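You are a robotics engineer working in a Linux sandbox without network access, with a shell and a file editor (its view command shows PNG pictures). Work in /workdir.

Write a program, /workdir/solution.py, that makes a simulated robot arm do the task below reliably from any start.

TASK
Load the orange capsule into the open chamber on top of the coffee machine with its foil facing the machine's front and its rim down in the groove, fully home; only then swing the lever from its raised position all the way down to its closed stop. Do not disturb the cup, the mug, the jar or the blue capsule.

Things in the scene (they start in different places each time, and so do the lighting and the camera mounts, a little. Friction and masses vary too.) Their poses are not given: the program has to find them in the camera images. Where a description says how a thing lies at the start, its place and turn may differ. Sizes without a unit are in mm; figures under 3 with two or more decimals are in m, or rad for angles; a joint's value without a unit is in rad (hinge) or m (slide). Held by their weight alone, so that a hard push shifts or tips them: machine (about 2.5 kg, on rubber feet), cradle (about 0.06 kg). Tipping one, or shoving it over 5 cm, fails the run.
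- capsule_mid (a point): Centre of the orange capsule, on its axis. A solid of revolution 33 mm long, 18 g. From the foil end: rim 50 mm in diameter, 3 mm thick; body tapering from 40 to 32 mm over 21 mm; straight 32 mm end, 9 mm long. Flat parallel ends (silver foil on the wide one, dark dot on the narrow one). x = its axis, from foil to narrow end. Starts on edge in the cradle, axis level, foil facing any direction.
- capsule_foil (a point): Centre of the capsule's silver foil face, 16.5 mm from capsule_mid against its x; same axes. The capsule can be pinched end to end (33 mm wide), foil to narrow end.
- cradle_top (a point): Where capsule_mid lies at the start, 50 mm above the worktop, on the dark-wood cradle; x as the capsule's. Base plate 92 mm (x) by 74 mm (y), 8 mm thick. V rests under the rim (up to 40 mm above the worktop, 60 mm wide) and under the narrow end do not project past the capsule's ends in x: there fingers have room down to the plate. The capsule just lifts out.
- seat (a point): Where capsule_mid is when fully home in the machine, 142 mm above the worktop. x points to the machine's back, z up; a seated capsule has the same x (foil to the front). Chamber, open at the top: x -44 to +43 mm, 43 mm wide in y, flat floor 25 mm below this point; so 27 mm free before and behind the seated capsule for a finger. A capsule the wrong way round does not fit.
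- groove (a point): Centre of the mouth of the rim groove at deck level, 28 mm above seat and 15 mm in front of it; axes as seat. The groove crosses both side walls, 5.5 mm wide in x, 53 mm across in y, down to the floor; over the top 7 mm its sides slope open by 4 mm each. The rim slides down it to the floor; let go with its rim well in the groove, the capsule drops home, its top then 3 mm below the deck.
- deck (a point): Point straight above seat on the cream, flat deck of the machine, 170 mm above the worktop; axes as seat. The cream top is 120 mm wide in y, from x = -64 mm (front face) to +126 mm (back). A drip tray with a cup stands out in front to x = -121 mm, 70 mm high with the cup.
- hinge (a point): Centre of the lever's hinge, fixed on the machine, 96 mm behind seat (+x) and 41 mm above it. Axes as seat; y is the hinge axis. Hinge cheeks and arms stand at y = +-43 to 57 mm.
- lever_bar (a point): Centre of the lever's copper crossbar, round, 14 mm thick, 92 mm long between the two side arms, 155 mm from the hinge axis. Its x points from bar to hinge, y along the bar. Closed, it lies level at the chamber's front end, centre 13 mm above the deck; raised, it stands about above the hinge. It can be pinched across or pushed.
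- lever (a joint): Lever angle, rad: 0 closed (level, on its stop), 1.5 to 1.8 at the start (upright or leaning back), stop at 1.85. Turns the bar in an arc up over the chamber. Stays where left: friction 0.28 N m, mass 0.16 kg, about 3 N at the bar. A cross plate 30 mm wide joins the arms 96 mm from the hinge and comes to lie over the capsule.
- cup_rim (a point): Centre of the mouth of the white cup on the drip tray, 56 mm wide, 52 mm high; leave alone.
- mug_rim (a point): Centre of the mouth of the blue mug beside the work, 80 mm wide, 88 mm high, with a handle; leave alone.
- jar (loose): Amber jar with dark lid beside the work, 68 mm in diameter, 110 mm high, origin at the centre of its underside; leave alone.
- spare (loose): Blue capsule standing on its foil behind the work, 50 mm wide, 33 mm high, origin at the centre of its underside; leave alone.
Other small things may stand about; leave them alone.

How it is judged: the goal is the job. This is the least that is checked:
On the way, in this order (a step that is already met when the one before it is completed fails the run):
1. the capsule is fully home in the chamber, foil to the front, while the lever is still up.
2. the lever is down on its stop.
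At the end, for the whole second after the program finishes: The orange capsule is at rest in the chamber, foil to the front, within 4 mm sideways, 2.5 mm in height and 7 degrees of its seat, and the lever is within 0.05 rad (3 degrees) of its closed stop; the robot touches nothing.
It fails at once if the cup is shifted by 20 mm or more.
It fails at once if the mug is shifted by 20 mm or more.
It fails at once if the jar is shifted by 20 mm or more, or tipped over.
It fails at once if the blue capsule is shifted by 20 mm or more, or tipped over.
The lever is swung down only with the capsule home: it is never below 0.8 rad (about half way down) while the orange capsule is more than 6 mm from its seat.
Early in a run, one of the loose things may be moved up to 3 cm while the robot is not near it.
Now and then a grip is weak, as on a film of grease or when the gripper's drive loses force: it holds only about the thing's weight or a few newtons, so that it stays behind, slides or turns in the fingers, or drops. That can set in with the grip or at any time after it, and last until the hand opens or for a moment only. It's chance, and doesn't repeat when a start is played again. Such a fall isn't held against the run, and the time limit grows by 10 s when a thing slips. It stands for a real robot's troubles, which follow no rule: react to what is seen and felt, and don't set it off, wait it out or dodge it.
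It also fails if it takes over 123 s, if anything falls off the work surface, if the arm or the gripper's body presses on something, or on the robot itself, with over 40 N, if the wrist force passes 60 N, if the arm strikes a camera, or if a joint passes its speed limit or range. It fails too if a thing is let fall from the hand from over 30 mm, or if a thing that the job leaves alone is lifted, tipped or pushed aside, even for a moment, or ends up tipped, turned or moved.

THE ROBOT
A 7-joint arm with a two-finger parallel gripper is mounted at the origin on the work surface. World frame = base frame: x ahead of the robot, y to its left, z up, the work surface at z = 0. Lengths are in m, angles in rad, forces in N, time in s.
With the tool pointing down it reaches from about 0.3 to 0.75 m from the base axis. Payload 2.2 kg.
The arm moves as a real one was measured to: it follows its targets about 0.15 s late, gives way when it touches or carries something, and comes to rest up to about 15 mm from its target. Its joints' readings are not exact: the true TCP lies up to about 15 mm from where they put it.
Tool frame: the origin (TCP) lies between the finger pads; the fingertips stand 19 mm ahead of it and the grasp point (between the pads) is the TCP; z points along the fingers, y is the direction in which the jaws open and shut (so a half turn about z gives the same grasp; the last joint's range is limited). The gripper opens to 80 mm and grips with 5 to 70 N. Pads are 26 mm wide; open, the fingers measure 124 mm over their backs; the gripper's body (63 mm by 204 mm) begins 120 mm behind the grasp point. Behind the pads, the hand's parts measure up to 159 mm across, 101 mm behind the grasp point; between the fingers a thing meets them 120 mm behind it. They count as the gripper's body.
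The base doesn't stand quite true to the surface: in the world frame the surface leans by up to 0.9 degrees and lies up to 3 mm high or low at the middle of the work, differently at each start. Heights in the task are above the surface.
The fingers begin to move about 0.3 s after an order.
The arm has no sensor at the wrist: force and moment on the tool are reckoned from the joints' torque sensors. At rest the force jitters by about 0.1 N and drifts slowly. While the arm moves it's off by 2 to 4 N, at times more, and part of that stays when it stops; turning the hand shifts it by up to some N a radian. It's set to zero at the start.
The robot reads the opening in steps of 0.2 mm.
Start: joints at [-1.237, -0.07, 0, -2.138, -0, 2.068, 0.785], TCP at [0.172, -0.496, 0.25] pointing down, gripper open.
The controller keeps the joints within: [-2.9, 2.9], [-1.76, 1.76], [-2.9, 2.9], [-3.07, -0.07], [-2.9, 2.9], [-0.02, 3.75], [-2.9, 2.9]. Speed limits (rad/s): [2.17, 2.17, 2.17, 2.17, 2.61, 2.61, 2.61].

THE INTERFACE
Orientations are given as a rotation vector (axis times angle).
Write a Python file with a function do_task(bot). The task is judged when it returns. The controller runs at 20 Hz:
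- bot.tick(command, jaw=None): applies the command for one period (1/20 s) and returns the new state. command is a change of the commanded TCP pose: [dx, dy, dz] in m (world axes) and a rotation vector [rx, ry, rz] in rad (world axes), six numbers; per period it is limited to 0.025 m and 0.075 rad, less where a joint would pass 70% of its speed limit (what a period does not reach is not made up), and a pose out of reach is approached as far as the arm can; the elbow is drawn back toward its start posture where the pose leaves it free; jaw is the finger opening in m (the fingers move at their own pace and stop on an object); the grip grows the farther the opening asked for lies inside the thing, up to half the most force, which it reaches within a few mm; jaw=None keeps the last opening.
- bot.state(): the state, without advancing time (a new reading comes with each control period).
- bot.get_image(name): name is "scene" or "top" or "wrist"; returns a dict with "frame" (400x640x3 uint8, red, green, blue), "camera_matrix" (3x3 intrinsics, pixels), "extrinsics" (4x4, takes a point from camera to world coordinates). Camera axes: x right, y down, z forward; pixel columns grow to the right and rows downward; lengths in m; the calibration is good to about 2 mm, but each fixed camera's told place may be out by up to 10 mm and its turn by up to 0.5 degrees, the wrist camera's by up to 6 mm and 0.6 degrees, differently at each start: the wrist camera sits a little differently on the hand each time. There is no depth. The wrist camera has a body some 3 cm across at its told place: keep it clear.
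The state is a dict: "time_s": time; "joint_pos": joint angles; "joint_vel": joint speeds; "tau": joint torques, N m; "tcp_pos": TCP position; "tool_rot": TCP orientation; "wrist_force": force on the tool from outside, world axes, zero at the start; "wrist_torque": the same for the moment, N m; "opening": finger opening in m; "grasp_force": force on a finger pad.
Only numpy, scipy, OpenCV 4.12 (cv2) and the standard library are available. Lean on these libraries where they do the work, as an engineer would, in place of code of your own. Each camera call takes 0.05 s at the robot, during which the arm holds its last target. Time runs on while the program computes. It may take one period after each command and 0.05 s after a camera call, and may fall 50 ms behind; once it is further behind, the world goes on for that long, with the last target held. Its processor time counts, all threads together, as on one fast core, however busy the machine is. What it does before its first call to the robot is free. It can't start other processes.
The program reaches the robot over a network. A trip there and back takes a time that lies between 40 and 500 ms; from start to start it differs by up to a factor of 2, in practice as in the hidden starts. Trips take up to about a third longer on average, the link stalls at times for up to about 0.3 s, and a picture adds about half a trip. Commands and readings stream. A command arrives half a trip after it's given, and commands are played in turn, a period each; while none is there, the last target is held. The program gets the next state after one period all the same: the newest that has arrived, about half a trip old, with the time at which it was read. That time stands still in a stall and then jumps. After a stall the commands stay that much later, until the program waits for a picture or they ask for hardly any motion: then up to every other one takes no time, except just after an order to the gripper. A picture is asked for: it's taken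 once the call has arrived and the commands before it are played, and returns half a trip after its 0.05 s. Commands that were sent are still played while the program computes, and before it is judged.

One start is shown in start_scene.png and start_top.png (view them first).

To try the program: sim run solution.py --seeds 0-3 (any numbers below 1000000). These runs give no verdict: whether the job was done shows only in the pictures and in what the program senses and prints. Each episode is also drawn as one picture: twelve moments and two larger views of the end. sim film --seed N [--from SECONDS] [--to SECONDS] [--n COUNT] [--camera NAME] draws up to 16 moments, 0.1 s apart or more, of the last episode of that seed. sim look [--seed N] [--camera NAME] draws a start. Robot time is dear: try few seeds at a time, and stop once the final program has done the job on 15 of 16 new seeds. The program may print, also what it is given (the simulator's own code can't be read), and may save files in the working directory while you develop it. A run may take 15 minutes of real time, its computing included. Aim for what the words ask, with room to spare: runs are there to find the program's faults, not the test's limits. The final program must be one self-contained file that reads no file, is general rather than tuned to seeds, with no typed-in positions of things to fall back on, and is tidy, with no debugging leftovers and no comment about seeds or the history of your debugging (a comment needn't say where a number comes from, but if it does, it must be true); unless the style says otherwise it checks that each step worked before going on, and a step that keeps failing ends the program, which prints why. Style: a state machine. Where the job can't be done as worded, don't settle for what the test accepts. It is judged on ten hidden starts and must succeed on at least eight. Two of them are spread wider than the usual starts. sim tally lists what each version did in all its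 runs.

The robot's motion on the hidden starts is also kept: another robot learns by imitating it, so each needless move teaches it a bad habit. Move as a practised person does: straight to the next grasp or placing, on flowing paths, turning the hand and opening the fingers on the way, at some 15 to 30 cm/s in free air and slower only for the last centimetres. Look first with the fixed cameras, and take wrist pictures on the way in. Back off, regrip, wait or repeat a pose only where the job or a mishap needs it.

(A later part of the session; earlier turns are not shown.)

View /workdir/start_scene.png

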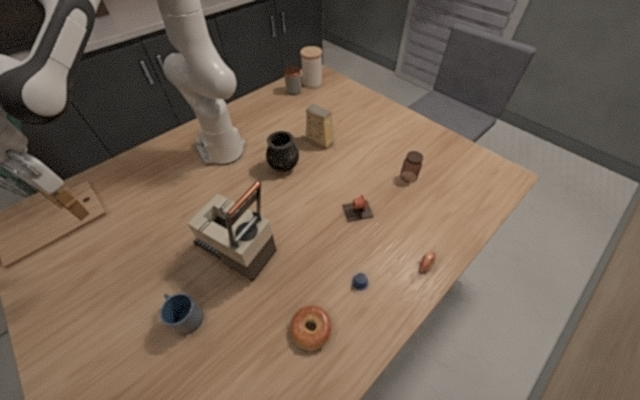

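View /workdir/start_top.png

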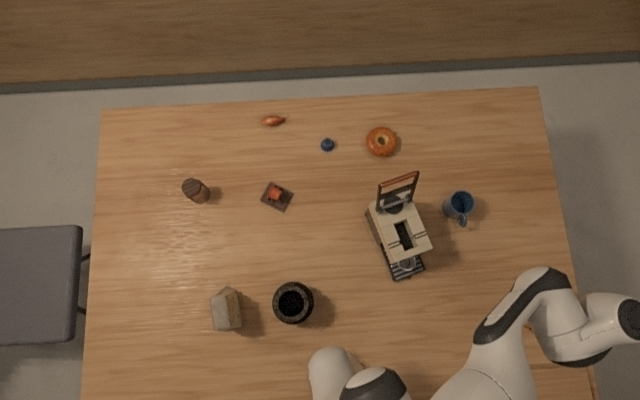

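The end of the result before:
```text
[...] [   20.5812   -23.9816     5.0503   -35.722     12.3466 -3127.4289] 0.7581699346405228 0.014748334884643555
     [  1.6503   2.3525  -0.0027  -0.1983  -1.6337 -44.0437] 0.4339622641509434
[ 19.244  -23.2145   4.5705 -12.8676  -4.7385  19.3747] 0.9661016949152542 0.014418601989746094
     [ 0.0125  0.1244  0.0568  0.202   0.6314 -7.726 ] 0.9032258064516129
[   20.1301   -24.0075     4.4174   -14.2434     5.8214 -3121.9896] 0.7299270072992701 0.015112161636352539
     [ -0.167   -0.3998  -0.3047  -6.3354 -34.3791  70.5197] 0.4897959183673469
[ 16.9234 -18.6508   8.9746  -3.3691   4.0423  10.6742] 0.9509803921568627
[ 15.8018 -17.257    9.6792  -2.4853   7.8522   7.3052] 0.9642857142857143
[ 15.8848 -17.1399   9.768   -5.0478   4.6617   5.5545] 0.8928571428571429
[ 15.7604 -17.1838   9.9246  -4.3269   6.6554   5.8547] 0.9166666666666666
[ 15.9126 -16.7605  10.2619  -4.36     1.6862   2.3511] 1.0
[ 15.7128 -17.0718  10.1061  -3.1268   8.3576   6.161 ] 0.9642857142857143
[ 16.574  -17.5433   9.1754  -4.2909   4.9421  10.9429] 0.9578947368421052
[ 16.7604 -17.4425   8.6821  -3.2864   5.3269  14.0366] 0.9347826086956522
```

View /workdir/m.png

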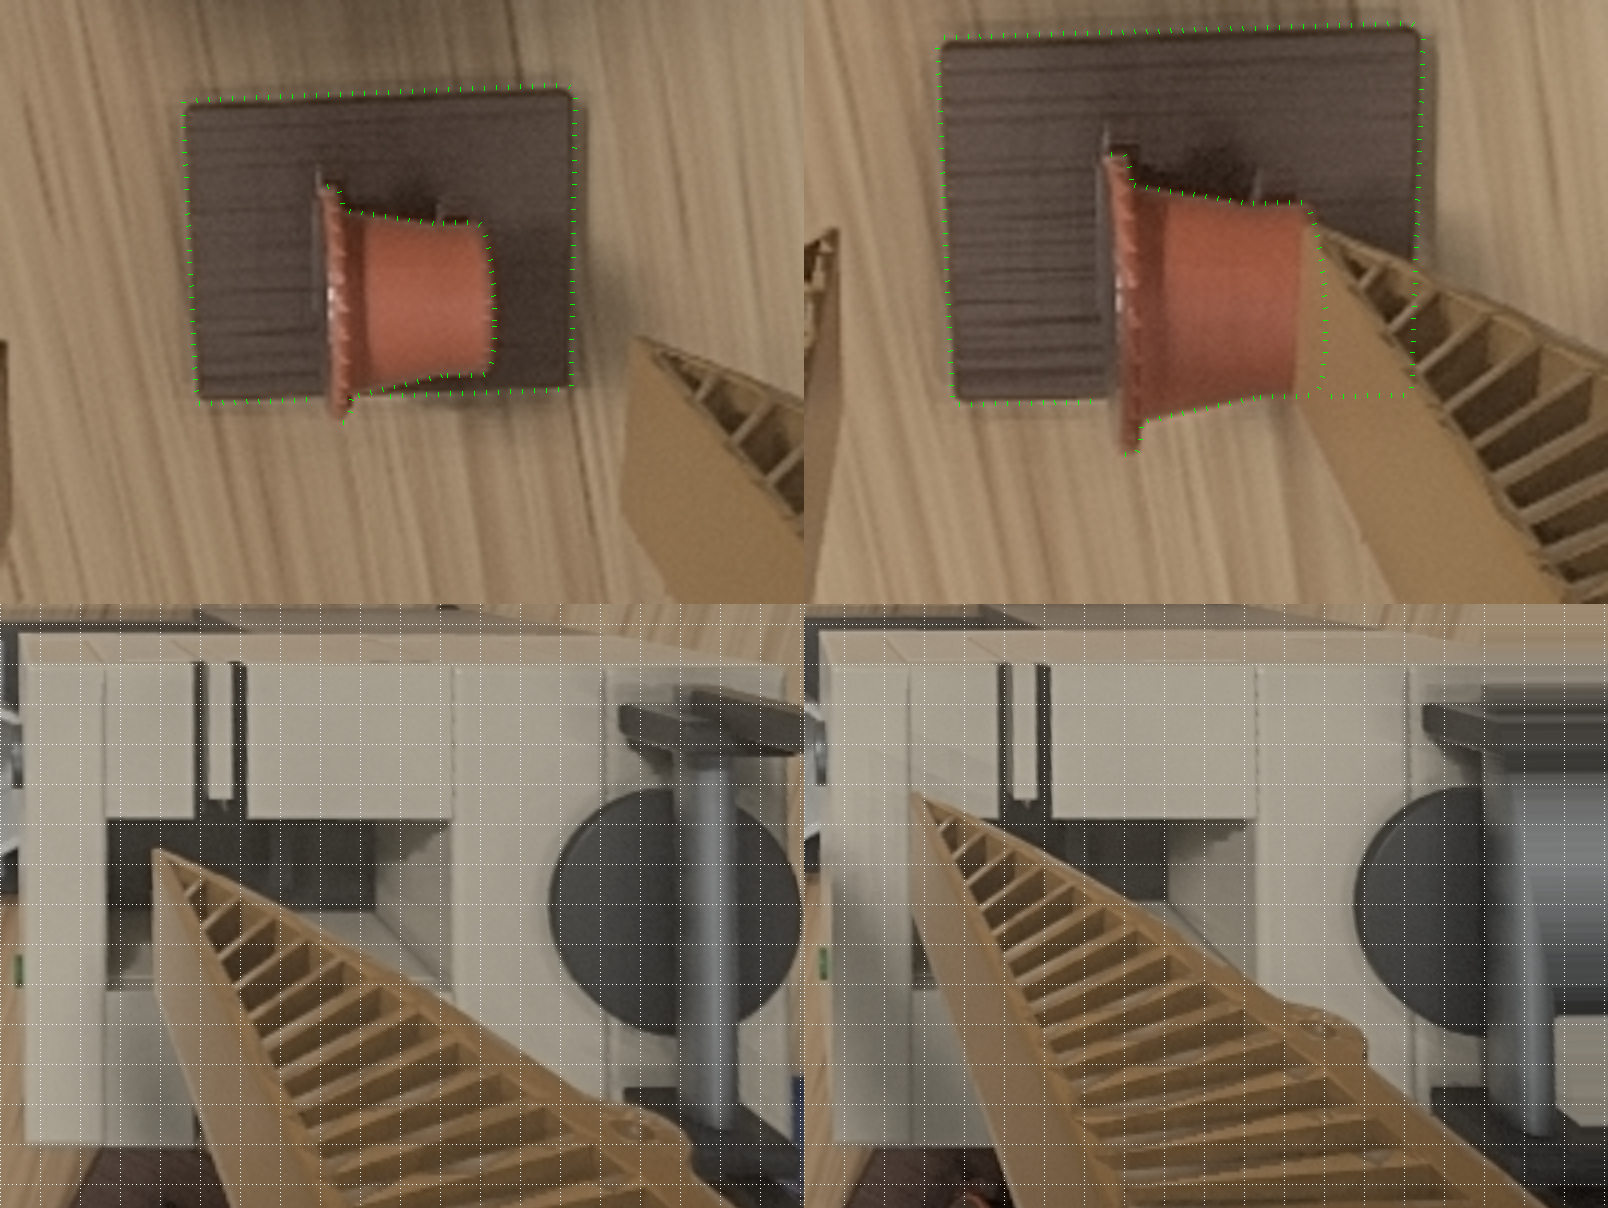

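```bash
cd /workdir; cat > solution.py <<'E'
"""Load the orange capsule into the coffee machine and close the lever.

The top camera finds the machine and the cradle roughly; the wrist camera,
calibrated on the fingers, measures them on the way in. The capsule is pinched
end to end and lowered into the groove with the hand leaning to the front as far
as the raised lever demands. Then the bar is pinched and swung down.

Poses are 4x4 matrices; lengths are in m unless multiplied by MM.
"""
from collections import Counter, deque

import cv2
import numpy as np
from scipy.ndimage import gaussian_filter1d
from scipy.spatial.transform import Rotation

cv2.setNumThreads(1)

MM = 1e-3
PERIOD = 0.05
UP = np.array([0.0, 0.0, 1.0])


# ---------------------------------------------------------------- geometry

def pose(position=(0, 0, 0), rotvec=(0, 0, 0)):
    T = np.eye(4)
    T[:3, :3] = cv2.Rodrigues(np.array(rotvec, float))[0]
    T[:3, 3] = position
    return T


def level(position, yaw):
    return pose(position, (0, 0, yaw))


def apply(T, points):
    return np.asarray(points) @ T[:3, :3].T + T[:3, 3]


def inv(T):
    return np.linalg.inv(T)


def unit(v):
    return v / np.linalg.norm(v, axis=-1, keepdims=True)


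def heading(T):
    return np.arctan2(T[1, 0], T[0, 0])


def wrap(angle):
    return (angle + np.pi) % (2 * np.pi) - np.pi


def difference(A, B):
    """Shift and turn, in world axes, that take pose B to pose A."""
    return np.r_[A[:3, 3] - B[:3, 3], Rotation.from_matrix(A[:3, :3] @ B[:3, :3].T).as_rotvec()]


def displaced(T, change):
    """Pose T shifted and turned in world axes; the inverse of difference()."""
    out = pose(T[:3, 3] + change[:3], change[3:])
    out[:3, :3] = out[:3, :3] @ T[:3, :3]
    return out


def lattice(*axes):
    return np.stack(np.meshgrid(*axes), -1).reshape(-1, len(axes)).astype(float)


def steps(count, size):
    return np.arange(-count, count + 1) * size


# ---------------------------------------------------------------- shapes

# Capsule frame: origin at its centre, x from the foil to the narrow end.
CAPSULE_LENGTH = 0.033
RIM_X = -0.015
RINGS = np.array([[(x, r * np.cos(a), r * np.sin(a)) for a in np.radians(np.arange(0, 360, 15))]
                  for x, r in ((-16.5, 25), (-13.5, 25), (-13.5, 20), (7.5, 16), (16.5, 16))]) * MM
CAPSULE_PARTS = [RINGS[i:i + 2].reshape(-1, 3) for i in (0, 2, 3)]
CRADLE_PLATE = lattice((-46, 46), (-37, 37), (-50, -42)) * MM
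CRADLE_HEIGHT = 0.050

# Machine frame: origin at the seat, x to the back, z up.
SEAT_HEIGHT = 0.142
DECK_Z = 0.028
HINGE = np.array([0.096, 0.0, 0.041])
LEVER_LENGTH = 0.155
BAR_RADIUS = 0.007

# Tool frame.
FINGERTIP = 0.019
FINGER_SIDE = 0.0125
# A finger's section, and the two ends of each of its ribs, as (distance from the pad, z).
FINGER_SECTION = np.array([(0, 19), (1.5, 19), (11, 0), (27, -35), (40, -75), (45, -110), (0, -110)]) * MM
FINGER_RIBS = np.array([
    (2.3, -2.3, 6.2, 3.9), (2.5, -14.4, 10.0, -4.3), (2.8, -24.7, 13.4, -11.9),
    (2.6, -33.9, 16.3, -19.4), (2.8, -41.5, 18.8, -26.6), (2.9, -47.9, 21.0, -33.4),
    (3.1, -54.2, 23.2, -40.3), (2.8, -60.2, 25.1, -47.1), (2.9, -65.3, 26.9, -53.6),
    (2.9, -70.1, 28.2, -60.2)]) * MM


def lever_point(angle, radius=LEVER_LENGTH, y=0.0):
    angle, radius, y = np.broadcast_arrays(angle, radius, y)
    return HINGE + np.stack([-radius * np.cos(angle), y, radius * np.sin(angle)], -1)


def machine_spheres(lever, with_deck=True):
    """Centres and radii of spheres that cover the lever and the deck."""
    across = np.linspace(-0.05, 0.05, 9)
    parts = [(lever_point(lever, *lattice([LEVER_LENGTH], across).T), BAR_RADIUS),
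             (lever_point(lever, *lattice((0.083, 0.096, 0.109), across).T), 0.004),
             (lever_point(lever, *lattice(np.arange(0, 0.15, 0.02), (-0.05, 0.05)).T), 0.008)]
    if with_deck:
        parts.append((lattice(np.linspace(-0.064, 0.126, 11), np.linspace(-0.06, 0.06, 7),
                              (DECK_Z, DECK_Z - 0.04)), 0.0))
    return np.vstack([p for p, _ in parts]), np.concatenate([[r] * len(p) for p, r in parts])


def clearance(hand, opening, spheres):
    """Least gap between the spheres and a hand whose pose is given in their frame."""
    half = opening / 2 / MM
    boxes = np.array([            # centre and half size, in the tool frame
        (0, 0, 0, 13, half + 15, 19),          # fingertips
        (0, 0, -50, 13, half + 33, 31),        # fingers
        (0, 0, -100, 20, half + 40, 20),       # finger mounts
        (0, 0, -160, 32, 102, 40),             # body
        (60, -18, -167, 35, 22, 22),           # camera and its bracket
        (0, 0, -270, 55, 55, 70)]) * MM        # wrist
    centres, radii = spheres
    outside = abs(apply(inv(hand), centres)[:, None] - boxes[:, :3]) - boxes[:, 3:]
    gaps = np.linalg.norm(outside.clip(0), axis=-1) + outside.max(-1).clip(None, 0)
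    return (gaps.min(1) - radii).min()


# ---------------------------------------------------------------- pictures

def sample(image, uv):
    shape = uv.shape[:-1]
    where = uv.astype(np.float32).reshape(-1, shape[-1], 2)
    values = cv2.remap(image, where, None, cv2.INTER_LINEAR, borderMode=cv2.BORDER_REPLICATE)
    return values.reshape(shape + image.shape[2:])


def correlation(values, pattern):
    values = values - values.mean(-1, keepdims=True)
    return values @ unit(pattern - pattern.mean()) / (np.linalg.norm(values, axis=-1) + 1e-6)


class View:
    """A picture with its camera."""

    def __init__(self, image):
        self.rgb = np.asarray(image["frame"], np.float32)
        self.K = np.array(image["camera_matrix"], float)
        self.camera = np.array(image["extrinsics"], float)
        soft = cv2.GaussianBlur(self.rgb, (0, 0), 0.7)
        self.grey = cv2.cvtColor(soft, cv2.COLOR_RGB2GRAY)
        red, green, blue = cv2.split(cv2.log(soft + 8))
        self.red = red - green
        self.orange = 2 * self.red - (green - blue)
        # Both layers rise by about 1 or more on leaving a dark (0) or an orange (1) thing.
        light = float(np.percentile(self.grey[::8, ::8], 70))
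        self.layers = cv2.merge([self.grey / (0.25 * light), (soft[..., 1] - soft[..., 0]) / (0.2 * light)])
        self.free = np.ones_like(self.grey)

    def project(self, points):
        c = (np.asarray(points) - self.camera[:3, 3]) @ (self.camera[:3, :3] @ self.K.T)
        return c[..., :2] / np.maximum(c[..., 2:], 1e-3)

    def at_height(self, uv, z):
        ray = self.camera[:3, :3] @ np.linalg.solve(self.K, [uv[0], uv[1], 1.0])
        return self.camera[:3, 3] + ray * (z - self.camera[2, 3]) / ray[2]

    def pixels_per_metre(self, point):
        return self.K[0, 0] / ((point - self.camera[:3, 3]) @ self.camera[:3, 2])

    def silhouette(self, solids):
        mask = np.zeros(self.grey.shape, np.uint8)
        for corners in solids:
            cv2.fillConvexPoly(mask, cv2.convexHull(self.project(corners).round().astype(np.int32)), 1)
        return mask

    def hide(self, solids):
        """Ignore from now on whatever lies behind these convex solids."""
        self.free[cv2.dilate(self.silhouette(solids), np.ones((7, 7))) > 0] = 0


def finger_solids(hand, opening):
    return [apply(hand, [(x, side * (opening / 2 + t), z)
                         for x in (-FINGER_SIDE, FINGER_SIDE) for t, z in FINGER_SECTION])
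            for side in (-1, 1)]


def calibrate_wrist_camera(view, told, opening):
    """The camera's pose on the hand, from the fingers' ribs, and how well they matched."""
    along = np.linspace(0, 1, 6)[:, None, None]
    ribs = FINGER_RIBS[:, :2] * (1 - along) + FINGER_RIBS[:, 2:] * along
    gaps = (ribs[:, 1:] + ribs[:, :-1]) / 2
    pad_wall, back_wall = gaps[0] * (0, 1) + (0.0009, 0), gaps[-1] + (0.003, 0)
    bright = np.vstack([*ribs, pad_wall, pad_wall, back_wall])
    section = np.vstack([bright, *gaps, gaps[0], lattice([0.003], np.linspace(0.003, 0.009, 6))])
    pattern = np.tile(np.arange(len(section)) < len(bright), 2).astype(np.float32)
    points = apply(inv(told), [(FINGER_SIDE, side * (opening / 2 + t), z)
                               for side in (-1, 1) for t, z in section]).astype(np.float32)
    middle = points.mean(0)
    swirl = np.cross(UP, points - middle).astype(np.float32)
    shade = cv2.log(view.grey + 10)
    shade = cv2.GaussianBlur(shade, (0, 0), 0.7) - cv2.GaussianBlur(shade, (0, 0), 6)
    K = view.K.astype(np.float32)

    def best(around, *ranges):
        tries = (around + lattice(*ranges)).astype(np.float32)
        x, y, z = (points[:, i] + tries[:, i, None] + tries[:, 3, None] * swirl[:, i] for i in range(3))
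        uv = cv2.merge([K[0, 0] * x / z + K[0, 2], K[1, 1] * y / z + K[1, 2]])
        scores = correlation(sample(shade, uv), pattern)
        return tries[scores.argmax()], scores.max()

    fit, score = best(0, steps(9, MM), steps(15, 0.6 * MM), steps(2, 3 * MM), [0])
    for k in (1, 1, 0.5, 0.5, 0.25):
        fit, score = best(fit, steps(2, 0.3 * MM * k), steps(2, 0.3 * MM * k), steps(2, MM * k),
                          steps(1, 0.005 * k))
    return told @ inv(level(middle + fit[:3], fit[3]) @ pose(-middle)), score


# ---------------------------------------------------------------- rough search in a fixed camera

def peaks(view, score, height, count):
    """The highest local maxima of a score image that lie within reach, as points at a height."""
    rows, cols = np.nonzero((score == cv2.dilate(score, np.ones((13, 13)))) & (score > 0))
    found = []
    for i in np.argsort(-score[rows, cols]):
        point = view.at_height((cols[i], rows[i]), height)
        if point[0] > 0.1 and 0.25 < np.hypot(*point[:2]) < 0.82:
            found.append(point)
        if len(found) == count:
            break
    return found


def find_machine(view):
    """Pose of the seat, from the dark chamber and the dark disc on the cream deck, and a score."""
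    shade = cv2.log(view.grey + 20)
    deck = lattice(np.arange(-59, 90, 6), np.arange(-54, 55, 6), [0])
    x, y, _ = deck.T
    chamber = (abs(x) < 43.5) & (abs(y) < 21.5)
    sure = ~(chamber & (x > 28))          # the chamber's light back wall may show there
    pattern = 1.0 - (chamber | (np.hypot(x - 96, y) < 29))[sure]
    deck = deck[sure] * MM

    def best(centre, yaws, shifts):
        centres = centre + lattice(shifts, shifts, [0])
        uv = np.array([view.project(apply(level(centre, yaw), deck)) for yaw in yaws])
        uv = uv[:, None] + (view.project(centres) - view.project(centre))[:, None]
        scores = correlation(sample(shade, uv), pattern)
        i, j = np.unravel_index(scores.argmax(), scores.shape)
        return scores[i, j], centres[j], yaws[i]

    spots = peaks(view, cv2.blur(shade, (35, 35)) - cv2.blur(shade, (11, 11)), SEAT_HEIGHT + DECK_Z, 12)
    fits = sorted((best(p, steps(18, np.pi / 18), steps(1, 6 * MM)) for p in spots), key=lambda f: -f[0])
    fits = [best(p, yaw + flip + steps(3, 0.04), steps(3, 4 * MM))
            for _, p, yaw in fits[:3] for flip in (0, np.pi)]
    _, centre, yaw = max(fits, key=lambda f: f[0])
    score, centre, yaw = best(centre, yaw + steps(3, 0.01), steps(3, MM))
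    return level(centre - DECK_Z * UP, yaw), score


def find_lever(view, machine):
    """The lever angle at which the bar covers the most copper-coloured pixels."""
    angles = np.arange(0, 1.9, 0.005)
    bars = lever_point(angles[:, None], y=np.linspace(-0.04, 0.04, 17))
    copper = np.sort(sample(view.red, view.project(apply(machine, bars))), 1)[:, 2:12].mean(1)
    return angles[(gaussian_filter1d(copper, 4) - gaussian_filter1d(copper, 20)).argmax()]


def find_cradled_capsule(view):
    """Pose of the capsule, by fitting a drawing of it on its plate to the best orange spot."""
    bright = cv2.log(view.rgb[..., 0] + 20)
    orange = cv2.blur(view.orange, (9, 9)) - np.median(view.orange[::4, ::4])
    on_dark = cv2.blur(bright, (9, 9)) - cv2.blur(bright, (23, 23)) + 0.15
    centre = peaks(view, orange.clip(0) * on_dark.clip(0), CRADLE_HEIGHT, 1)[0]
    half, fine = int(0.07 * view.pixels_per_metre(centre)), 4
    size = 2 * half + 1
    corner = view.project(centre).round() - half
    patch = cv2.getRectSubPix(view.rgb, (size, size), tuple(corner + half))
    patch = cv2.GaussianBlur(patch, (0, 0), 0.6).reshape(-1, 3)

    def misfit(guess):
        T = level((guess[0], guess[1], CRADLE_HEIGHT), guess[2])
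        solids = [(CRADLE_PLATE, (255, 0, 0))] + [(part, (0, 255, 0)) for part in CAPSULE_PARTS]
        if foil_shows(view, T):
            solids.append((RINGS[0] * (1, 0.9, 0.9), (0, 0, 255)))
        drawing = np.zeros((size * fine, size * fine, 3), np.uint8)
        for solid, label in solids:
            uv = (view.project(apply(T, solid)) - corner + 0.5) * fine - 0.5
            cv2.fillConvexPoly(drawing, cv2.convexHull((uv * 16).astype(np.int32)), label, shift=4)
        shares = cv2.resize(drawing, (size, size), interpolation=cv2.INTER_AREA) / 255
        shares = cv2.GaussianBlur(shares, (0, 0), 0.8).reshape(-1, 3)
        shares = np.c_[shares, 1 - shares.sum(1)]
        rest = patch - shares @ np.linalg.solve(shares.T @ shares + 0.01 * np.eye(4), shares.T @ patch)
        return np.r_[rest[:, 0], 2 * (rest[:, 0] - rest[:, 1])]

    def cost(guess):
        return np.mean(misfit(guess) ** 2)

    def refined(guess):
        step = np.array([0.0015, 0.0015, 0.05])
        for _ in range(3):
            slope = np.array([misfit(guess + d) - misfit(guess - d) for d in np.diag(step)]).T / 2
            guess = guess - np.linalg.lstsq(slope, misfit(guess), rcond=None)[0].clip(-3, 3) * step
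        return guess

    rough = min(lattice([centre[0]], [centre[1]], np.radians(np.arange(0, 360, 15))), key=cost)
    x, y, yaw = min((refined(rough + (0, 0, k * np.pi / 2)) for k in range(4)), key=cost)
    return level((x, y, CRADLE_HEIGHT), yaw)


# ---------------------------------------------------------------- edge fitting in the wrist camera
# An edge model gives, for a view and a pose: points in the thing's frame, their normals in
# the picture, and the layer of the view that rises along each normal.

def foil_shows(view, capsule):
    return apply(inv(capsule), view.camera[:3, 3])[0] < -CAPSULE_LENGTH / 2


def outline(view, T, solid, spacing=3):
    """Evenly spaced points on a convex solid's outline, their normals, and the outline."""
    uv = view.project(apply(T, solid)).astype(np.float32)
    ring = cv2.convexHull(uv, returnPoints=False)[:, 0]
    ring = np.r_[ring, ring[0]]
    sides = np.diff(uv[ring], axis=0)
    run = np.r_[0, np.cumsum(np.linalg.norm(sides, axis=1))]
    at = np.arange(spacing / 2, run[-1], spacing)
    points = np.stack([np.interp(at, run, axis) for axis in solid[ring].T], 1)
    return points, unit(sides[np.searchsorted(run, at) - 1, ::-1]) * (1, -1), uv[ring]


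def capsule_edges(view, T, beneath=()):
    outlines = [outline(view, T, solid) for solid in (*CAPSULE_PARTS, *beneath)]
    edges = []
    for i, (points, normals, _) in enumerate(outlines):
        orange = i < len(CAPSULE_PARTS)
        others = [o[2] for j, o in enumerate(outlines[:len(CAPSULE_PARTS)]) if j != i]
        depth = np.array([max(cv2.pointPolygonTest(hull, tuple(uv), True) for hull in others)
                          for uv in view.project(apply(T, points)) + 2 * normals])
        keep = depth < (-1 if orange else -4)
        if i == 0 and foil_shows(view, T):
            keep &= points[:, 0] > 0.1 * MM - CAPSULE_LENGTH / 2
        edges.append((points[keep], normals[keep], np.full(keep.sum(), orange)))
    return [np.concatenate(column) for column in zip(*edges)]


def cradled_edges(view, T):
    return capsule_edges(view, T, [CRADLE_PLATE])


def bar_edges(view, T):
    bar = np.array([(BAR_RADIUS * np.cos(a), y, BAR_RADIUS * np.sin(a))
                    for y in (-0.046, 0.046) for a in np.radians(np.arange(0, 360, 15))])
    points, normals, _ = outline(view, T, bar)
    return points, normals, np.ones(len(points), bool)


def deck_edges(view, T):
    """Edges of the chamber on the camera's side, of the groove's slopes and of the dark disc."""
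    lines = [((-42, 21.5), (-24, 21.5), (0, 1)), ((-6, 21.5), (32, 21.5), (0, 1)),
             ((-44, 5), (-44, 19), (-1, 0)),
             ((-21, 60), (-19, 60), (0, 1)), ((-11, 60), (-9, 60), (0, 1))]
    for k in (1, -1):
        lines += [((-21.75, 24 * k), (-21.75, 57 * k), (-1, 0)), ((-8.25, 24 * k), (-8.25, 57 * k), (1, 0))]
    rows = [(*p, *n) for a, b, n in lines for p in np.linspace(a, b, int(np.hypot(*np.subtract(a, b)) / 2) + 1)]
    rows += [(96 + 29 * np.cos(a), 29 * np.sin(a), np.cos(a), np.sin(a)) for a in np.radians(range(110, 200, 3))]
    near_side = 1 if apply(inv(T), view.camera[:3, 3])[1] > 0 else -1
    rows = np.array(rows) * (1, near_side, 1, near_side) * MM
    points, outward = np.insert(rows[:, :2], 2, DECK_Z, 1), np.insert(rows[:, 2:], 2, 0, 1)
    uv, along, out = (view.project(apply(T, points + d)) for d in (0, np.cross(outward, UP), outward))
    normals = unit(along - uv)[:, ::-1] * (1, -1)
    normals *= np.sign(np.sum(normals * (out - uv), 1, keepdims=True))
    return points, normals, np.zeros(len(points), bool)


def rise(view, uv, reach, layer):
    change = sample(view.layers, uv + reach) - sample(view.layers, uv - reach)
    return np.where(layer, change[..., 1], change[..., 0])


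def search_edges(view, T, model, shifts):
    """Pose T moved by the one of the world shifts that best puts the model on edges."""
    points, normals, layer = (column[::2] for column in model(view, T))
    uv = view.project(apply(T, points) + shifts[:, None])
    scores = (rise(view, uv, 3.5 * normals, layer).clip(-1, 1) * sample(view.free, uv)).sum(1)
    return pose(shifts[scores.argmax()]) @ T


def fit_edges(view, start, model, shift_sd, turn_sd):
    """Refine a pose on the nearest edges, given how far it may be off along and about its own
    axes. Returns the pose and the share of the visible model points that lie on an edge."""
    sd = np.r_[shift_sd, turn_sd]
    x = np.zeros(6)
    size = np.array(view.grey.shape[::-1])

    def moved(x):
        return start @ pose(*(x * sd).reshape(2, 3))

    def errors(x):
        return np.sum((view.project(apply(moved(x), points)) - goals) * normals, 1)

    for reach in (7, 4, 2.5):
        points, normals, layer = model(view, moved(x))
        uv = view.project(apply(moved(x), points))
        if len(uv) == 0:
            return start, 0.0
        seen = (sample(view.free, uv) > 0.99) & (uv > 3).all(1) & (uv < size - 4).all(1)
        offsets = np.arange(-reach, reach + 0.1, 0.25)
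        strength = rise(view, uv + offsets[:, None, None] * normals, normals, layer)
        strength = gaussian_filter1d(strength, 2, axis=0, mode="nearest")
        offset = offsets[(strength * (1 - 0.3 * (offsets[:, None] / reach) ** 2)).argmax(0)]
        found = seen & (strength.max(0) > 0.2) & (abs(offset) < reach)
        points, goals, normals = points[found], (uv + offset[:, None] * normals)[found], normals[found]
        weights = np.ones(len(points))
        for _ in range(5):
            error = errors(x)
            J = np.array([errors(x + d) - error for d in 1e-3 * np.eye(6)]).T / 1e-3
            step = -np.linalg.solve(J.T * weights @ J + np.eye(6), J.T * weights @ error + x)
            x += step
            weights = 1 / (1 + (4 * (error + J @ step) / reach) ** 2)
    return moved(x), np.sum(abs(errors(x)) < 1.2) / max(seen.sum(), 15)


# ---------------------------------------------------------------- arm

LINKS = [pose((a, 0, 0), (twist * np.pi / 2, 0, 0)) @ pose((0, 0, d)) for a, d, twist in (
    (0, 0.333, 0), (0, 0, -1), (0, 0.316, 1), (0.0825, 0, 1), (-0.0825, 0.384, -1), (0, 0, 1), (0.088, 0.107, 1))]
HAND_TWIST = 0.785
FLANGE_TO_TCP = level((0, 0, 0.1863), -HAND_TWIST)
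JOINT_LOW = np.array([-2.9, -1.76, -2.9, -3.07, -2.9, -0.02, -2.9])
JOINT_HIGH = np.array([2.9, 1.76, 2.9, -0.07, 2.9, 3.75, 2.9])
# Approximate model of how the arm gives: springs at the joints and at the flange, and dry friction.
JOINT_STIFFNESS = np.diag([40.0, 30, 50, 25, 35, 25, 10])
FLANGE_STIFFNESS = np.diag([400.0, 400, 400, 15, 15, 15])
JOINT_FRICTION = np.array([0.3, 0.7, 0.3, 0.6, 0.55, 0.7, 0.45])


def kinematics(q):
    """TCP pose, and the Jacobians at the TCP and at the flange."""
    frames = [np.eye(4)]
    for link, angle in zip(LINKS, q):
        frames.append(frames[-1] @ link @ level((0, 0, 0), angle))
    tcp = frames[-1] @ FLANGE_TO_TCP
    axes, origins = np.array(frames[1:])[:, :3, 2:].transpose(2, 0, 1)
    return tcp, *(np.vstack([np.cross(axes, at - origins).T, axes.T]) for at in (tcp[:3, 3], origins[-1]))


def to_waypoint(T):
    """Position, lean (x, y) and the yaw that the last joint can reach: fit to interpolate."""
    axis = np.cross(-UP, T[:3, 2])
    lean = axis / np.sinc(np.arccos(np.clip(-T[2, 2], -1, 1)) / np.pi)
    middle = np.arctan2(T[1, 3], T[0, 3]) + HAND_TWIST
    return np.r_[T[:3, 3], lean[:2], middle + wrap(heading(pose(rotvec=-lean) @ T) - middle)]


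def from_waypoint(w):
    return pose(w[:3], (w[3], w[4], 0)) @ level((0, 0, 0), w[5]) @ np.diag([1.0, -1, -1, 1])


def joints_for(T):
    """Joint angles for a TCP pose with the elbow upright; None if it is out of range."""
    bearing = np.arctan2(T[1, 3], T[0, 3])
    q = np.array([bearing, 0, 0, -2.1, 0, 2.1, bearing + HAND_TWIST - to_waypoint(T)[5]])
    for _ in range(12):
        tcp, J, _ = kinematics(q)
        error = difference(T, tcp)
        if np.linalg.norm(error) < 2e-3:
            return q if np.all((q > JOINT_LOW + 0.06) & (q < JOINT_HIGH - 0.06)) else None
        q += np.insert(np.linalg.solve(np.delete(J, 2, 1), error), 2, 0).clip(-0.5, 0.5)
    return None


class Arm:
    """Smooth moves that end where they should in spite of friction and of the link's delay."""

    TURN_SPEED = 1.15
    BLEND = np.hanning(11)[1:-1] / np.hanning(11).sum()

    def __init__(self, bot):
        self.bot = bot
        self.state = bot.state()
        self.q = np.array(self.state["joint_pos"], float)    # joints of the wanted pose
        self.sent = self.wanted = self.tcp
        self.aims = deque([to_waypoint(self.tcp)] * len(self.BLEND), len(self.BLEND))
        self.past = deque([self.wanted] * 30, 30)            # wanted poses, newest first
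        self.lag = 8                                         # periods from a command to its reading
        self.sliding = np.zeros(7)
        self.lead = np.zeros(6)
        self.trim = np.zeros(6)
        self.error = np.zeros(6)
        self.touching = False                                # errors are then no cause for trimming
        self.jaw = None

    @property
    def tcp(self):
        return pose(self.state["tcp_pos"], self.state["tool_rot"])

    @property
    def opening(self):
        return self.state["opening"]

    @property
    def force(self):
        return np.array(self.state["wrist_force"])

    def picture(self, name):
        image = self.bot.get_image(name)
        self.state = self.bot.state()
        self.past.extendleft([self.wanted] * (self.lag - 2))
        return View(image)

    def tick(self, aim=None):
        self.aims.append(self.aims[-1] if aim is None else aim)
        self.wanted = from_waypoint(self.BLEND @ np.array(self.aims))
        self.past.appendleft(self.wanted)
        self.update_lead()
        self.update_trim()
        command = difference(displaced(self.wanted, self.lead + self.trim), self.sent)
        command /= max(1, np.linalg.norm(command[:3]) / 0.024, np.linalg.norm(command[3:]) / 0.073)
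        self.sent = displaced(self.sent, command)
        self.state = self.bot.tick(command.tolist(), self.jaw)
        self.jaw = None

    def update_lead(self):
        """Lead the target by as much as it takes to overcome each moving joint's friction."""
        tcp, J, flange_J = kinematics(self.q)
        inverse = np.linalg.pinv(J)
        move = inverse @ difference(self.wanted, tcp) - 0.035 * self.q[2] * (np.eye(7) - inverse @ J)[2]
        self.q += move
        self.sliding = (self.sliding + move / 0.002).clip(-1, 1)
        stiffness = JOINT_STIFFNESS + flange_J.T @ FLANGE_STIFFNESS @ flange_J
        self.lead += 0.5 * (J @ np.linalg.solve(stiffness, JOINT_FRICTION * self.sliding) - self.lead)

    def update_trim(self):
        """Integrate the error that the delay can't explain, chiefly while moving slowly."""
        newer, older = (difference(self.past[self.lag + k], self.tcp) for k in (-3, 3))
        travel = newer - older
        weighted = travel * (1, 1, 1, 0.04, 0.04, 0.04)
        span = travel @ weighted
        self.error = older + travel * np.clip(-(older @ weighted) / (span + 1e-12), 0, 1)
        if not self.touching:
            gain = 0.55 / self.lag / (1 + span / 0.03 ** 2)
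            limit = np.repeat((0.02, 0.1), 3)
            self.trim = (self.trim + gain * self.error.clip(-limit / 3, limit / 3)).clip(-limit, limit)

    def follow(self, legs, stop=lambda: False):
        """Pass through (pose, speed) legs, rounding the corners; a leg's optional third item is
        an opening ordered as it begins. Brakes and returns False as soon as stop() is true."""
        points, times, orders = [self.aims[-1]], [0.0], deque()
        for target, speed, *jaw in legs:
            orders.extend((times[-1], opening) for opening in jaw)
            start, end = points[-1], to_waypoint(target)
            change = end - start
            swing = np.arctan2(end[1], end[0]) - np.arctan2(start[1], start[0])
            turn = max(np.linalg.norm(change[3:]), 0.8 * abs(change[5] - swing))
            points.append(end)
            times.append(times[-1] + max(np.linalg.norm(change[:3]) / speed, turn / self.TURN_SPEED, 1e-3))
        stopped = False
        for t in np.arange(PERIOD, times[-1] + PERIOD, PERIOD):
            stopped = stop()
            if stopped:
                break
            while orders and orders[0][0] < t:
                self.jaw = orders.popleft()[1]
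            self.tick(np.array([np.interp(t, times, axis) for axis in np.transpose(points)]))
        for _ in range(len(self.BLEND) - 1):
            self.tick()
        return not stopped

    def wait(self, done, seconds):
        for _ in range(round(seconds / PERIOD)):
            if done():
                break
            self.tick()
        return done()

    def arrive(self, tolerance, seconds=0.3):
        return self.wait(lambda: np.linalg.norm((self.wanted - self.tcp)[:3, 3]) < tolerance,
                         self.lag * PERIOD + seconds)

    def pinch(self, width, squeeze):
        """Close on a thing of known width; true if the fingers stop at that width."""
        self.jaw = width - squeeze
        self.wait(lambda: self.opening < width + 0.003, 2.5)
        self.touching = True
        self.wait(lambda: self.opening < width + 0.001 and self.state["grasp_force"] > 3, 0.5)
        return abs(self.opening - width) < min(0.7 * squeeze, 0.002)

    def release(self, opening):
        self.jaw = opening
        halfway = (self.opening + opening) / 2
        return self.wait(lambda: self.opening > halfway, 2.0)


# ---------------------------------------------------------------- the job

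FAST, BRISK, SLOW = 0.28, 0.14, 0.05
GRIP_DEPTH = 0.006          # the capsule's centre lies this far ahead of the TCP
BAR_DEPTH = 0.008           # the bar's centre lies this far behind the fingertips
OPEN_FOR_CAPSULE, OPEN_IN_CHAMBER, OPEN_FOR_BAR = 0.062, 0.043, 0.046
LOOK_DISTANCE = 0.11
HOVER = (-0.03, 0.0, 0.08)  # where the rim's centre waits above the chamber
MOST_VISITS = 5


class Failure(Exception):
    """The job can't go on."""


def backed_off(hand, distance):
    return hand @ pose((0, 0, -distance))


def flat_shifts(span):
    return lattice(*[steps(round(span / 0.003), 0.003)] * 2, [0])


class Job:
    """A state machine: each state is a method that returns the next one."""

    def __init__(self, bot):
        self.arm = Arm(bot)
        self.told_mount = self.mount = None      # the wrist camera on the hand: as told, as measured
        self.machine = self.capsule = self.lever = None
        self.side = 1                            # +1 if tool y runs along the capsule's x, else -1
        self.roll = 0.0                          # of the hand about the capsule's axis, at the grasp
        self.held = np.array([0, 0, GRIP_DEPTH])     # the capsule's centre in the tool frame

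    def run(self):
        visits = Counter()
        state = self.survey
        while state:
            name = state.__name__
            visits[name] += 1
            if visits[name] > MOST_VISITS:
                raise Failure(f"no progress after {MOST_VISITS} tries at '{name}'")
            self.say(name)
            state = state()

    def say(self, text):
        print(f"{self.arm.state['time_s']:6.2f} s  {text}")

    # ---- looking

    def wrist_view(self):
        view = self.arm.picture("wrist")
        hand = view.camera @ inv(self.told_mount)
        view.camera = hand @ self.mount
        view.hide(finger_solids(hand, self.arm.opening))
        return view, hand

    def measure_machine(self, view, span):
        start = search_edges(view, self.machine, deck_edges, flat_shifts(span))
        start = level(start[:3, 3], heading(start))
        machine, quality = fit_edges(view, start, deck_edges, (0.02, 0.02, 0.01), (0.01, 0.01, 0.1))
        if quality > 0.6:
            self.machine = machine
        return quality > 0.6

    def measure_held_capsule(self, view, hand):
        start = hand @ level(self.held, self.side * np.pi / 2)
        slides = lattice(steps(8, 2 * MM), [0], [0]) @ hand[:3, :3].T
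        start = search_edges(view, start, capsule_edges, slides)
        capsule, quality = fit_edges(view, start, capsule_edges, (0.0005, 0.01, 0.01), (0.01, 0.01, 0.01))
        held = apply(inv(hand), capsule[:3, 3]) * (1, 0, 1)
        self.say(f"held {held / MM} {self.held / MM} {quality:.2f}")  # DEV
        if quality > 0.5 and np.linalg.norm(held - self.held) > 0.003:
            self.held = held
        view.hide([apply(capsule, part) for part in CAPSULE_PARTS])

    # ---- planning

    def at_machine(self, point, lean=0.0):
        """Hand pose at a point of the machine, jaws along its x, leaning to its front."""
        down = from_waypoint((0, 0, 0, 0, 0, self.side * np.pi / 2))
        return self.machine @ pose(point, (0, -lean, 0)) @ down

    def rim_at(self, point, lean):
        return self.at_machine(point, lean) @ pose(-self.held - (0, self.side * RIM_X, 0))

    def on_bar(self, angle):
        return backed_off(self.at_machine(lever_point(angle)), FINGERTIP - BAR_DEPTH)

    def plan_insertion(self):
        """The least lean at which the hand clears the lever, and the height above home
        at which the rim, leaning so, has used up its play in the groove."""
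        lever = machine_spheres(self.lever, with_deck=False)
        for lean in np.radians(np.arange(0.5, 11, 0.5)):
            engaged = 0.0024 / np.tan(lean)
            height = 0.003 if engaged > 0.026 else 0.034 - engaged
            hand = inv(self.machine) @ self.rim_at((RIM_X, 0, height), lean)
            if min(clearance(backed_off(hand, d), OPEN_IN_CHAMBER, lever) for d in (0, 0.03)) > 0.005:
                break
        return lean, height

    def grasp_pose(self):
        y = self.side * self.capsule[:3, 0]
        z = unit(y * y[2] - UP)
        hand = pose(self.capsule[:3, 3])
        hand[:3, :3] = np.c_[np.cross(y, z), y, z]
        return backed_off(hand @ pose(rotvec=(0, self.roll, 0)), GRIP_DEPTH)

    def plan_grasp(self):
        """Choose the way round and the roll of the hand: within the joints' range at the capsule
        and at the machine, clear of the machine, and with the least turning."""
        spheres = machine_spheres(self.lever)
        options = []
        for self.side in (1, -1):
            later = [joints_for(T) for T in (self.rim_at(HOVER, self.plan_insertion()[0]),
                                             self.on_bar(self.lever), self.on_bar(0))]
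            if any(q is None for q in later):
                continue
            for self.roll in np.radians((0, 10, -10, 20, -20, 30, -30, 40, -40)):
                grasp = self.grasp_pose()
                q = joints_for(grasp)
                if q is None or joints_for(backed_off(grasp, LOOK_DISTANCE)) is None:
                    continue
                gap = min(clearance(inv(self.machine) @ backed_off(grasp, d), OPEN_FOR_CAPSULE, spheres)
                          for d in (0, 0.05, 0.1))
                turning = 0.7 * abs(q[6] - self.arm.q[6]) + abs(later[0][6] - q[6])
                options.append((turning + 4 * abs(self.roll) + 400 * max(0.008 - gap, 0), self.side, self.roll))
                if gap > 0.008:
                    break
        if not options:
            raise Failure("the arm can't reach both the capsule and the chamber")
        _, self.side, self.roll = min(options)

    def route(self, start, end, load=0.0):
        """Legs of the shortest way from start to end on which the hand, and a load that
        hangs this far below the TCP, stay clear of the machine."""
        spheres = machine_spheres(self.lever)
        into_machine = inv(self.machine)

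        def gap(w):
            hand = into_machine @ from_waypoint(w)
            to_load = np.linalg.norm(spheres[0] - hand[:3, 3], axis=1).min() - load
            return min(clearance(hand, self.arm.opening, spheres), to_load)

        a, b = to_waypoint(start), to_waypoint(end)
        ends = [(w[:3], gap(w) - 0.004) for w in (a, b)]

        def is_clear(way):
            for p, q in zip(way, way[1:]):
                count = int(max(np.linalg.norm((q - p)[:3]) / 0.025, abs(q[5] - p[5]) / 0.25)) + 2
                for w in np.linspace(q, p, count):
                    if gap(w) < min(0.04, *(g + 0.15 * np.linalg.norm(w[:3] - at) for at, g in ends)):
                        return False
            return True

        ways = [np.array([a, b])]
        heights = self.machine[2, 3] + np.array([0.085, 0.11, 0.15, 0.2, 0.27])
        for shares in ([0.3], [0.5], [0.7], [0.85], [0.1, 0.7], [0.5, 0.95], [0, 1]):
            for height, forward in lattice(heights, (0, 0.05, 0.1)):
                vias = a + np.outer(shares, b - a)
                vias[:, :3] -= forward * self.machine[:3, 0]
                vias[:, 2] = np.maximum(vias[:, 2], height)
                if np.hypot(vias[:, 0], vias[:, 1]).min() > 0.3:
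                    ways.append(np.vstack([a, vias, b]))
        ways.sort(key=lambda way: np.linalg.norm(np.diff(way[:, :3], axis=0), axis=1).sum())
        for way in ways:
            if is_clear(way):
                return [(from_waypoint(w), FAST) for w in way[1:]]
        raise Failure("no clear way past the machine")

    def dropped(self):
        return self.arm.opening < CAPSULE_LENGTH - 0.003

    # ---- states

    def survey(self):
        arm = self.arm
        top = arm.picture("top")
        asked = arm.state["time_s"]
        wrist = arm.picture("wrist")
        trip = (arm.state["time_s"] - asked - 0.05) / 1.5
        arm.lag = int(np.clip(round((trip + 0.18) / PERIOD), 4, 14))
        self.told_mount = inv(arm.tcp) @ wrist.camera
        self.mount, match = calibrate_wrist_camera(wrist, self.told_mount, arm.opening)
        self.machine, score = find_machine(top)
        if match < 0.6 or score < 0.7:
            self.say("the fingers or the machine were not recognised")
            return self.survey
        self.lever = find_lever(top, self.machine)
        self.capsule = find_cradled_capsule(top)
        self.say(f"lag {arm.lag} match {match:.2f} score {score:.2f} lever {self.lever:.3f}")  # DEV
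        return self.approach

    def approach(self):
        self.plan_grasp()
        self.arm.jaw = OPEN_FOR_CAPSULE
        self.arm.follow(self.route(self.arm.wanted, backed_off(self.grasp_pose(), LOOK_DISTANCE)))
        return self.inspect

    def inspect(self):
        view, _ = self.wrist_view()
        start = search_edges(view, self.capsule, cradled_edges, flat_shifts(0.06))
        fits = [fit_edges(view, start @ level((0, 0, 0), flip), cradled_edges, (0.02, 0.02, 0.01), (0.01, 0.01, 0.2))
                for flip in (0, np.pi)]
        capsule, quality = max(fits, key=lambda fit: fit[1])
        self.say(f"capsule {[round(f[1], 2) for f in fits]} {difference(capsule, self.capsule) / MM}")  # DEV
        if quality < 0.7:
            raise Failure("capsule not found")
        self.machine[:3, 3] += (capsule - self.capsule)[:3, 3]
        turned = capsule[:3, 0] @ self.capsule[:3, 0] < 0.9
        self.capsule = capsule
        return self.approach if turned else self.grasp

    def grasp(self):
        arm = self.arm
        hand = self.grasp_pose()
        arm.follow([(backed_off(hand, 0.045), FAST), (backed_off(hand, 0.012), BRISK), (hand, SLOW)])
        if not arm.pinch(CAPSULE_LENGTH, 0.006):
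            raise Failure("missed")
        self.held = apply(inv(arm.tcp), self.capsule[:3, 3])
        self.say(f"grasped {self.held / MM} side {self.side} roll {self.roll} {arm.opening}")  # DEV
        self.held[1] = 0
        return self.carry

    def carry(self):
        arm = self.arm
        arm.touching = False
        lifted = pose(0.06 * UP) @ arm.wanted
        hover = self.rim_at(HOVER, self.plan_insertion()[0])
        if not arm.follow([(lifted, 0.2), *self.route(lifted, hover, load=0.032)], stop=self.dropped):
            raise Failure("dropped")
        return self.align

    def align(self):
        view, hand = self.wrist_view()
        self.measure_held_capsule(view, hand)
        before = self.machine  # DEV
        if not self.measure_machine(view, 0.045):
            raise Failure("machine not found")
        self.say(f"machine {difference(self.machine, before) / MM}")  # DEV
        return self.insert

    def insert(self):
        arm = self.arm
        lean, height = self.plan_insertion()
        hand = self.rim_at((RIM_X - max(height - 0.008, 0) / 2 * np.tan(lean), 0, height), lean)
        mouth = self.rim_at((RIM_X - 0.013 * np.tan(lean), 0, 0.044), lean)
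        arm.follow([(backed_off(mouth, 0.018), BRISK), (mouth, SLOW)], stop=self.dropped)
        arm.arrive(0.002)
        self.say(f"mouth {(inv(self.machine)[:3, :3] @ difference(arm.tcp, mouth).reshape(2, 3).T).T.ravel() / MM} lean {np.degrees(lean):.1f} h {height:.3f}")  # DEV
        free = arm.force
        arm.touching = True
        arm.follow([(hand, SLOW)], stop=lambda: self.dropped() or arm.force[2] - free[2] > 8)
        arm.arrive(0.003, 0.1)
        self.say(f"in {(inv(self.machine)[:3, :3] @ difference(arm.tcp, hand).reshape(2, 3).T).T.ravel() / MM} {arm.force - free}")  # DEV
        arm.release(OPEN_IN_CHAMBER)
        arm.touching = False
        arm.follow([(mouth, BRISK, OPEN_FOR_BAR), (self.rim_at(HOVER, lean), FAST)])
        return self.check_seat

    def check_seat(self):
        view, _ = self.wrist_view()
        before = self.machine  # DEV
        self.measure_machine(view, 0.012)
        self.say(f"machine {difference(self.machine, before) / MM}")  # DEV
        return self.take_bar

    def take_bar(self):
        arm = self.arm
        hand = self.on_bar(self.lever)
        above = backed_off(hand, 0.035)
        ahead = pose(-0.06 * self.machine[:3, 0]) @ above
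        past_body = self.at_machine((-0.02, 0, 0.12))
        arm.follow([(past_body, FAST), (ahead, FAST), (above, FAST)])
        view, _ = self.wrist_view()  # DEV
        bar = self.machine @ pose(lever_point(self.lever))  # DEV
        fit, q = fit_edges(view, search_edges(view, bar, bar_edges, flat_shifts(0.012)), bar_edges, (.01, .01, .01), (.01, .01, .02))  # DEV
        self.say(f"bar {apply(inv(bar), fit[:3, 3]) / MM} {q}")  # DEV
        arm.follow([(hand, BRISK)])
        if not arm.pinch(2 * BAR_RADIUS, 0.003):
            raise Failure("missed bar")
        return self.swing

    def swing(self):
        arm = self.arm
        arm.follow([(self.on_bar(a), BRISK if a > 0.1 else SLOW) for a in np.linspace(self.lever, -0.1, 30)])
        arm.wait(lambda: False, 0.5)
        self.say(f"down {apply(inv(self.machine), apply(arm.tcp, (0, 0, FINGERTIP - BAR_DEPTH))) / MM} {arm.force}")  # DEV
        arm.release(0.03)
        arm.follow([(backed_off(self.on_bar(0), 0.07), BRISK)])
        self.wrist_view()
        return None


def do_task(bot):
    try:
        Job(bot).run()
    except Failure as failure:
        print(f"Stopped: {failure}")
E
cat > harness.py <<'E'

import pickle as _pk
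np.set_printoptions(precision=1,suppress=True,linewidth=200)
_do=do_task
class _Rec:
    def __init__(s,b): s.b=b;s.log=[];s.pics=[];s.notes=[]
    def state(s): return s.b.state()
    def tick(s,c,jaw=None):
        st=s.b.tick(c,jaw); a=_job[0].arm; s.log.append((a.wanted,a.sent,jaw,st,a.error,a.trim)); return st
    def get_image(s,n):
        im=s.b.get_image(n); j=_job[0]; s.pics.append((n,im,s.b.state(),{k:(v.copy() if hasattr(v,'copy') else v) for k,v in vars(j).items() if isinstance(v,(np.ndarray,float,int))},s.notes[-1][1])); return im
_job=[]
_i=Job.__init__
def _init(s,b): _job[:]=[s]; _i(s,b)
Job.__init__=_init
_s=Job.say
def _say(s,t):
    if ' ' not in t: s.arm.bot.notes.append((len(s.arm.bot.log),t))
    _s(s,t)
Job.say=_say
def do_task(bot):
    r=_Rec(bot)
    try: _do(r)
    finally:
        tag="%d"%(abs(r.pics[0][1]["extrinsics"][0][3])*1e9%10000000); print("tag",tag)
        _pk.dump((r.log,r.pics,r.notes),open(f"/workdir/data/r_{tag}.pkl","wb"))
E
cat > go.sh <<'E'
#!/bin/bash
# usage: go.sh seeds [extra.py]
cat solution.py harness.py $2 > dev.py; sim run dev.py --seeds $1 > o.txt 2>&1
python3 - <<'P'
import re,os
t=open('o.txt').read()
for b in re.split(r'(?m)^(?=seed \d+:)',t):
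    m=re.search(r'seed (\d+):.*?tag (\d+)',b,re.S)
    if m: os.rename(f'data/r_{m[2]}.pkl',f'data/r{m[1]}.pkl')
t=re.sub(r'\n +([\d.]+) s  (\w+)(?=\n)',r' |\2@\1',t)
print(t.replace(' (forces smoothed over 0.04 s; joint_speed as a share of its limit)','').replace('np.float64',''))
P
E
chmod +x go.sh; time ./go.sh 0-1
```

```text
seed 0: ran (23.64 s, 0.19 s of it while the program computed)
  peaks: {'wrist_N': 18.08, 'joint_speed': 0.62}
  printed: |survey@0.00
      0.61 s  lag 8 match 0.90 score 0.96 lever 1.700 |approach@0.61 |inspect@3.85
      4.27 s  capsule [(0.94), (0.72)] [  3.4  -3.8   9.3   6.8 -23.5   5.7] |grasp@4.27
      6.25 s  grasped [ 0.1 -1.7  4.8] side -1 roll 0.0 0.03216 |carry@6.25 |align@8.47
      8.86 s  held [-2.9  0.   6.3] [0.1 0.  4.8] 1.00
      8.86 s  machine [-2.3 -3.3  0.3 -3.2 -9.6 19.3] |insert@8.86
     10.02 s  mouth [-0.6 -1.7 -0.3 -8.7  8.9 -3.9] lean 1.5 h 0.003
     11.41 s  in [-2.   0.3  2.  -6.   2.7 -0.1] [ 0.3  2.2 -1.5] |check_seat@12.95
     13.35 s  machine [-0.3 -0.3 -0.1 -0.   1.3  0.5] |take_bar@13.35
     15.02 s  bar [ 1.1 -9.9  9.1] 0.7083333333333334 |swing@16.68
     20.08 s  down [-59.8   6.9  34.4] [ 1.2  4.4 11.4]
    tag 8479327
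seed 1: ran (22.84 s, 0.24 s of it while the program computed)
  peaks: {'wrist_N': 19.78, 'joint_speed': 0.46}
  printed: |survey@0.00
      0.67 s  lag 8 match 0.88 score 0.95 lever 1.550 |approach@0.67 |inspect@3.60
      4.06 s  capsule [(1.0), (0.7)] [ 19.4 -24.6   4.3 -14.1  -2.   14.6] |grasp@4.06
      6.22 s  grasped [1.3 1.4 5.2] side 1 roll 0.0 0.031155000000000002 |carry@6.22 |align@7.97
      8.43 s  held [ 4.2 -0.   5.9] [1.3 0.  5.2] 1.00
      8.43 s  machine [-1.6  7.1  2.1 -0.1 -3.1 18. ] |insert@8.43
      9.52 s  mouth [ 0.6  0.6  0.7  5.3  4.1 -7.9] lean 7.5 h 0.016
     10.72 s  in [-0.3 -0.1  1.5  3.   0.5  1.8] [ 0.  -0.2 -0.6] |check_seat@12.18
     12.63 s  machine [-0.   0.2  0.  -0.   0.3 -1.2] |take_bar@12.63
     14.32 s  bar [  1.8  -2.7 -18.9] 0.7685185185185185 |swing@15.94
     19.16 s  down [-58.7   3.8  35.4] [-8.7 11.3 11.6]
    tag 1432369
seed 0 drawn, picture: /workdir/pics/film_27_0.png
seed 1 drawn, picture: /workdir/pics/film_27_1.png
2 run


real	0m20.966s
user	0m0.041s
sys	0m0.022s
```

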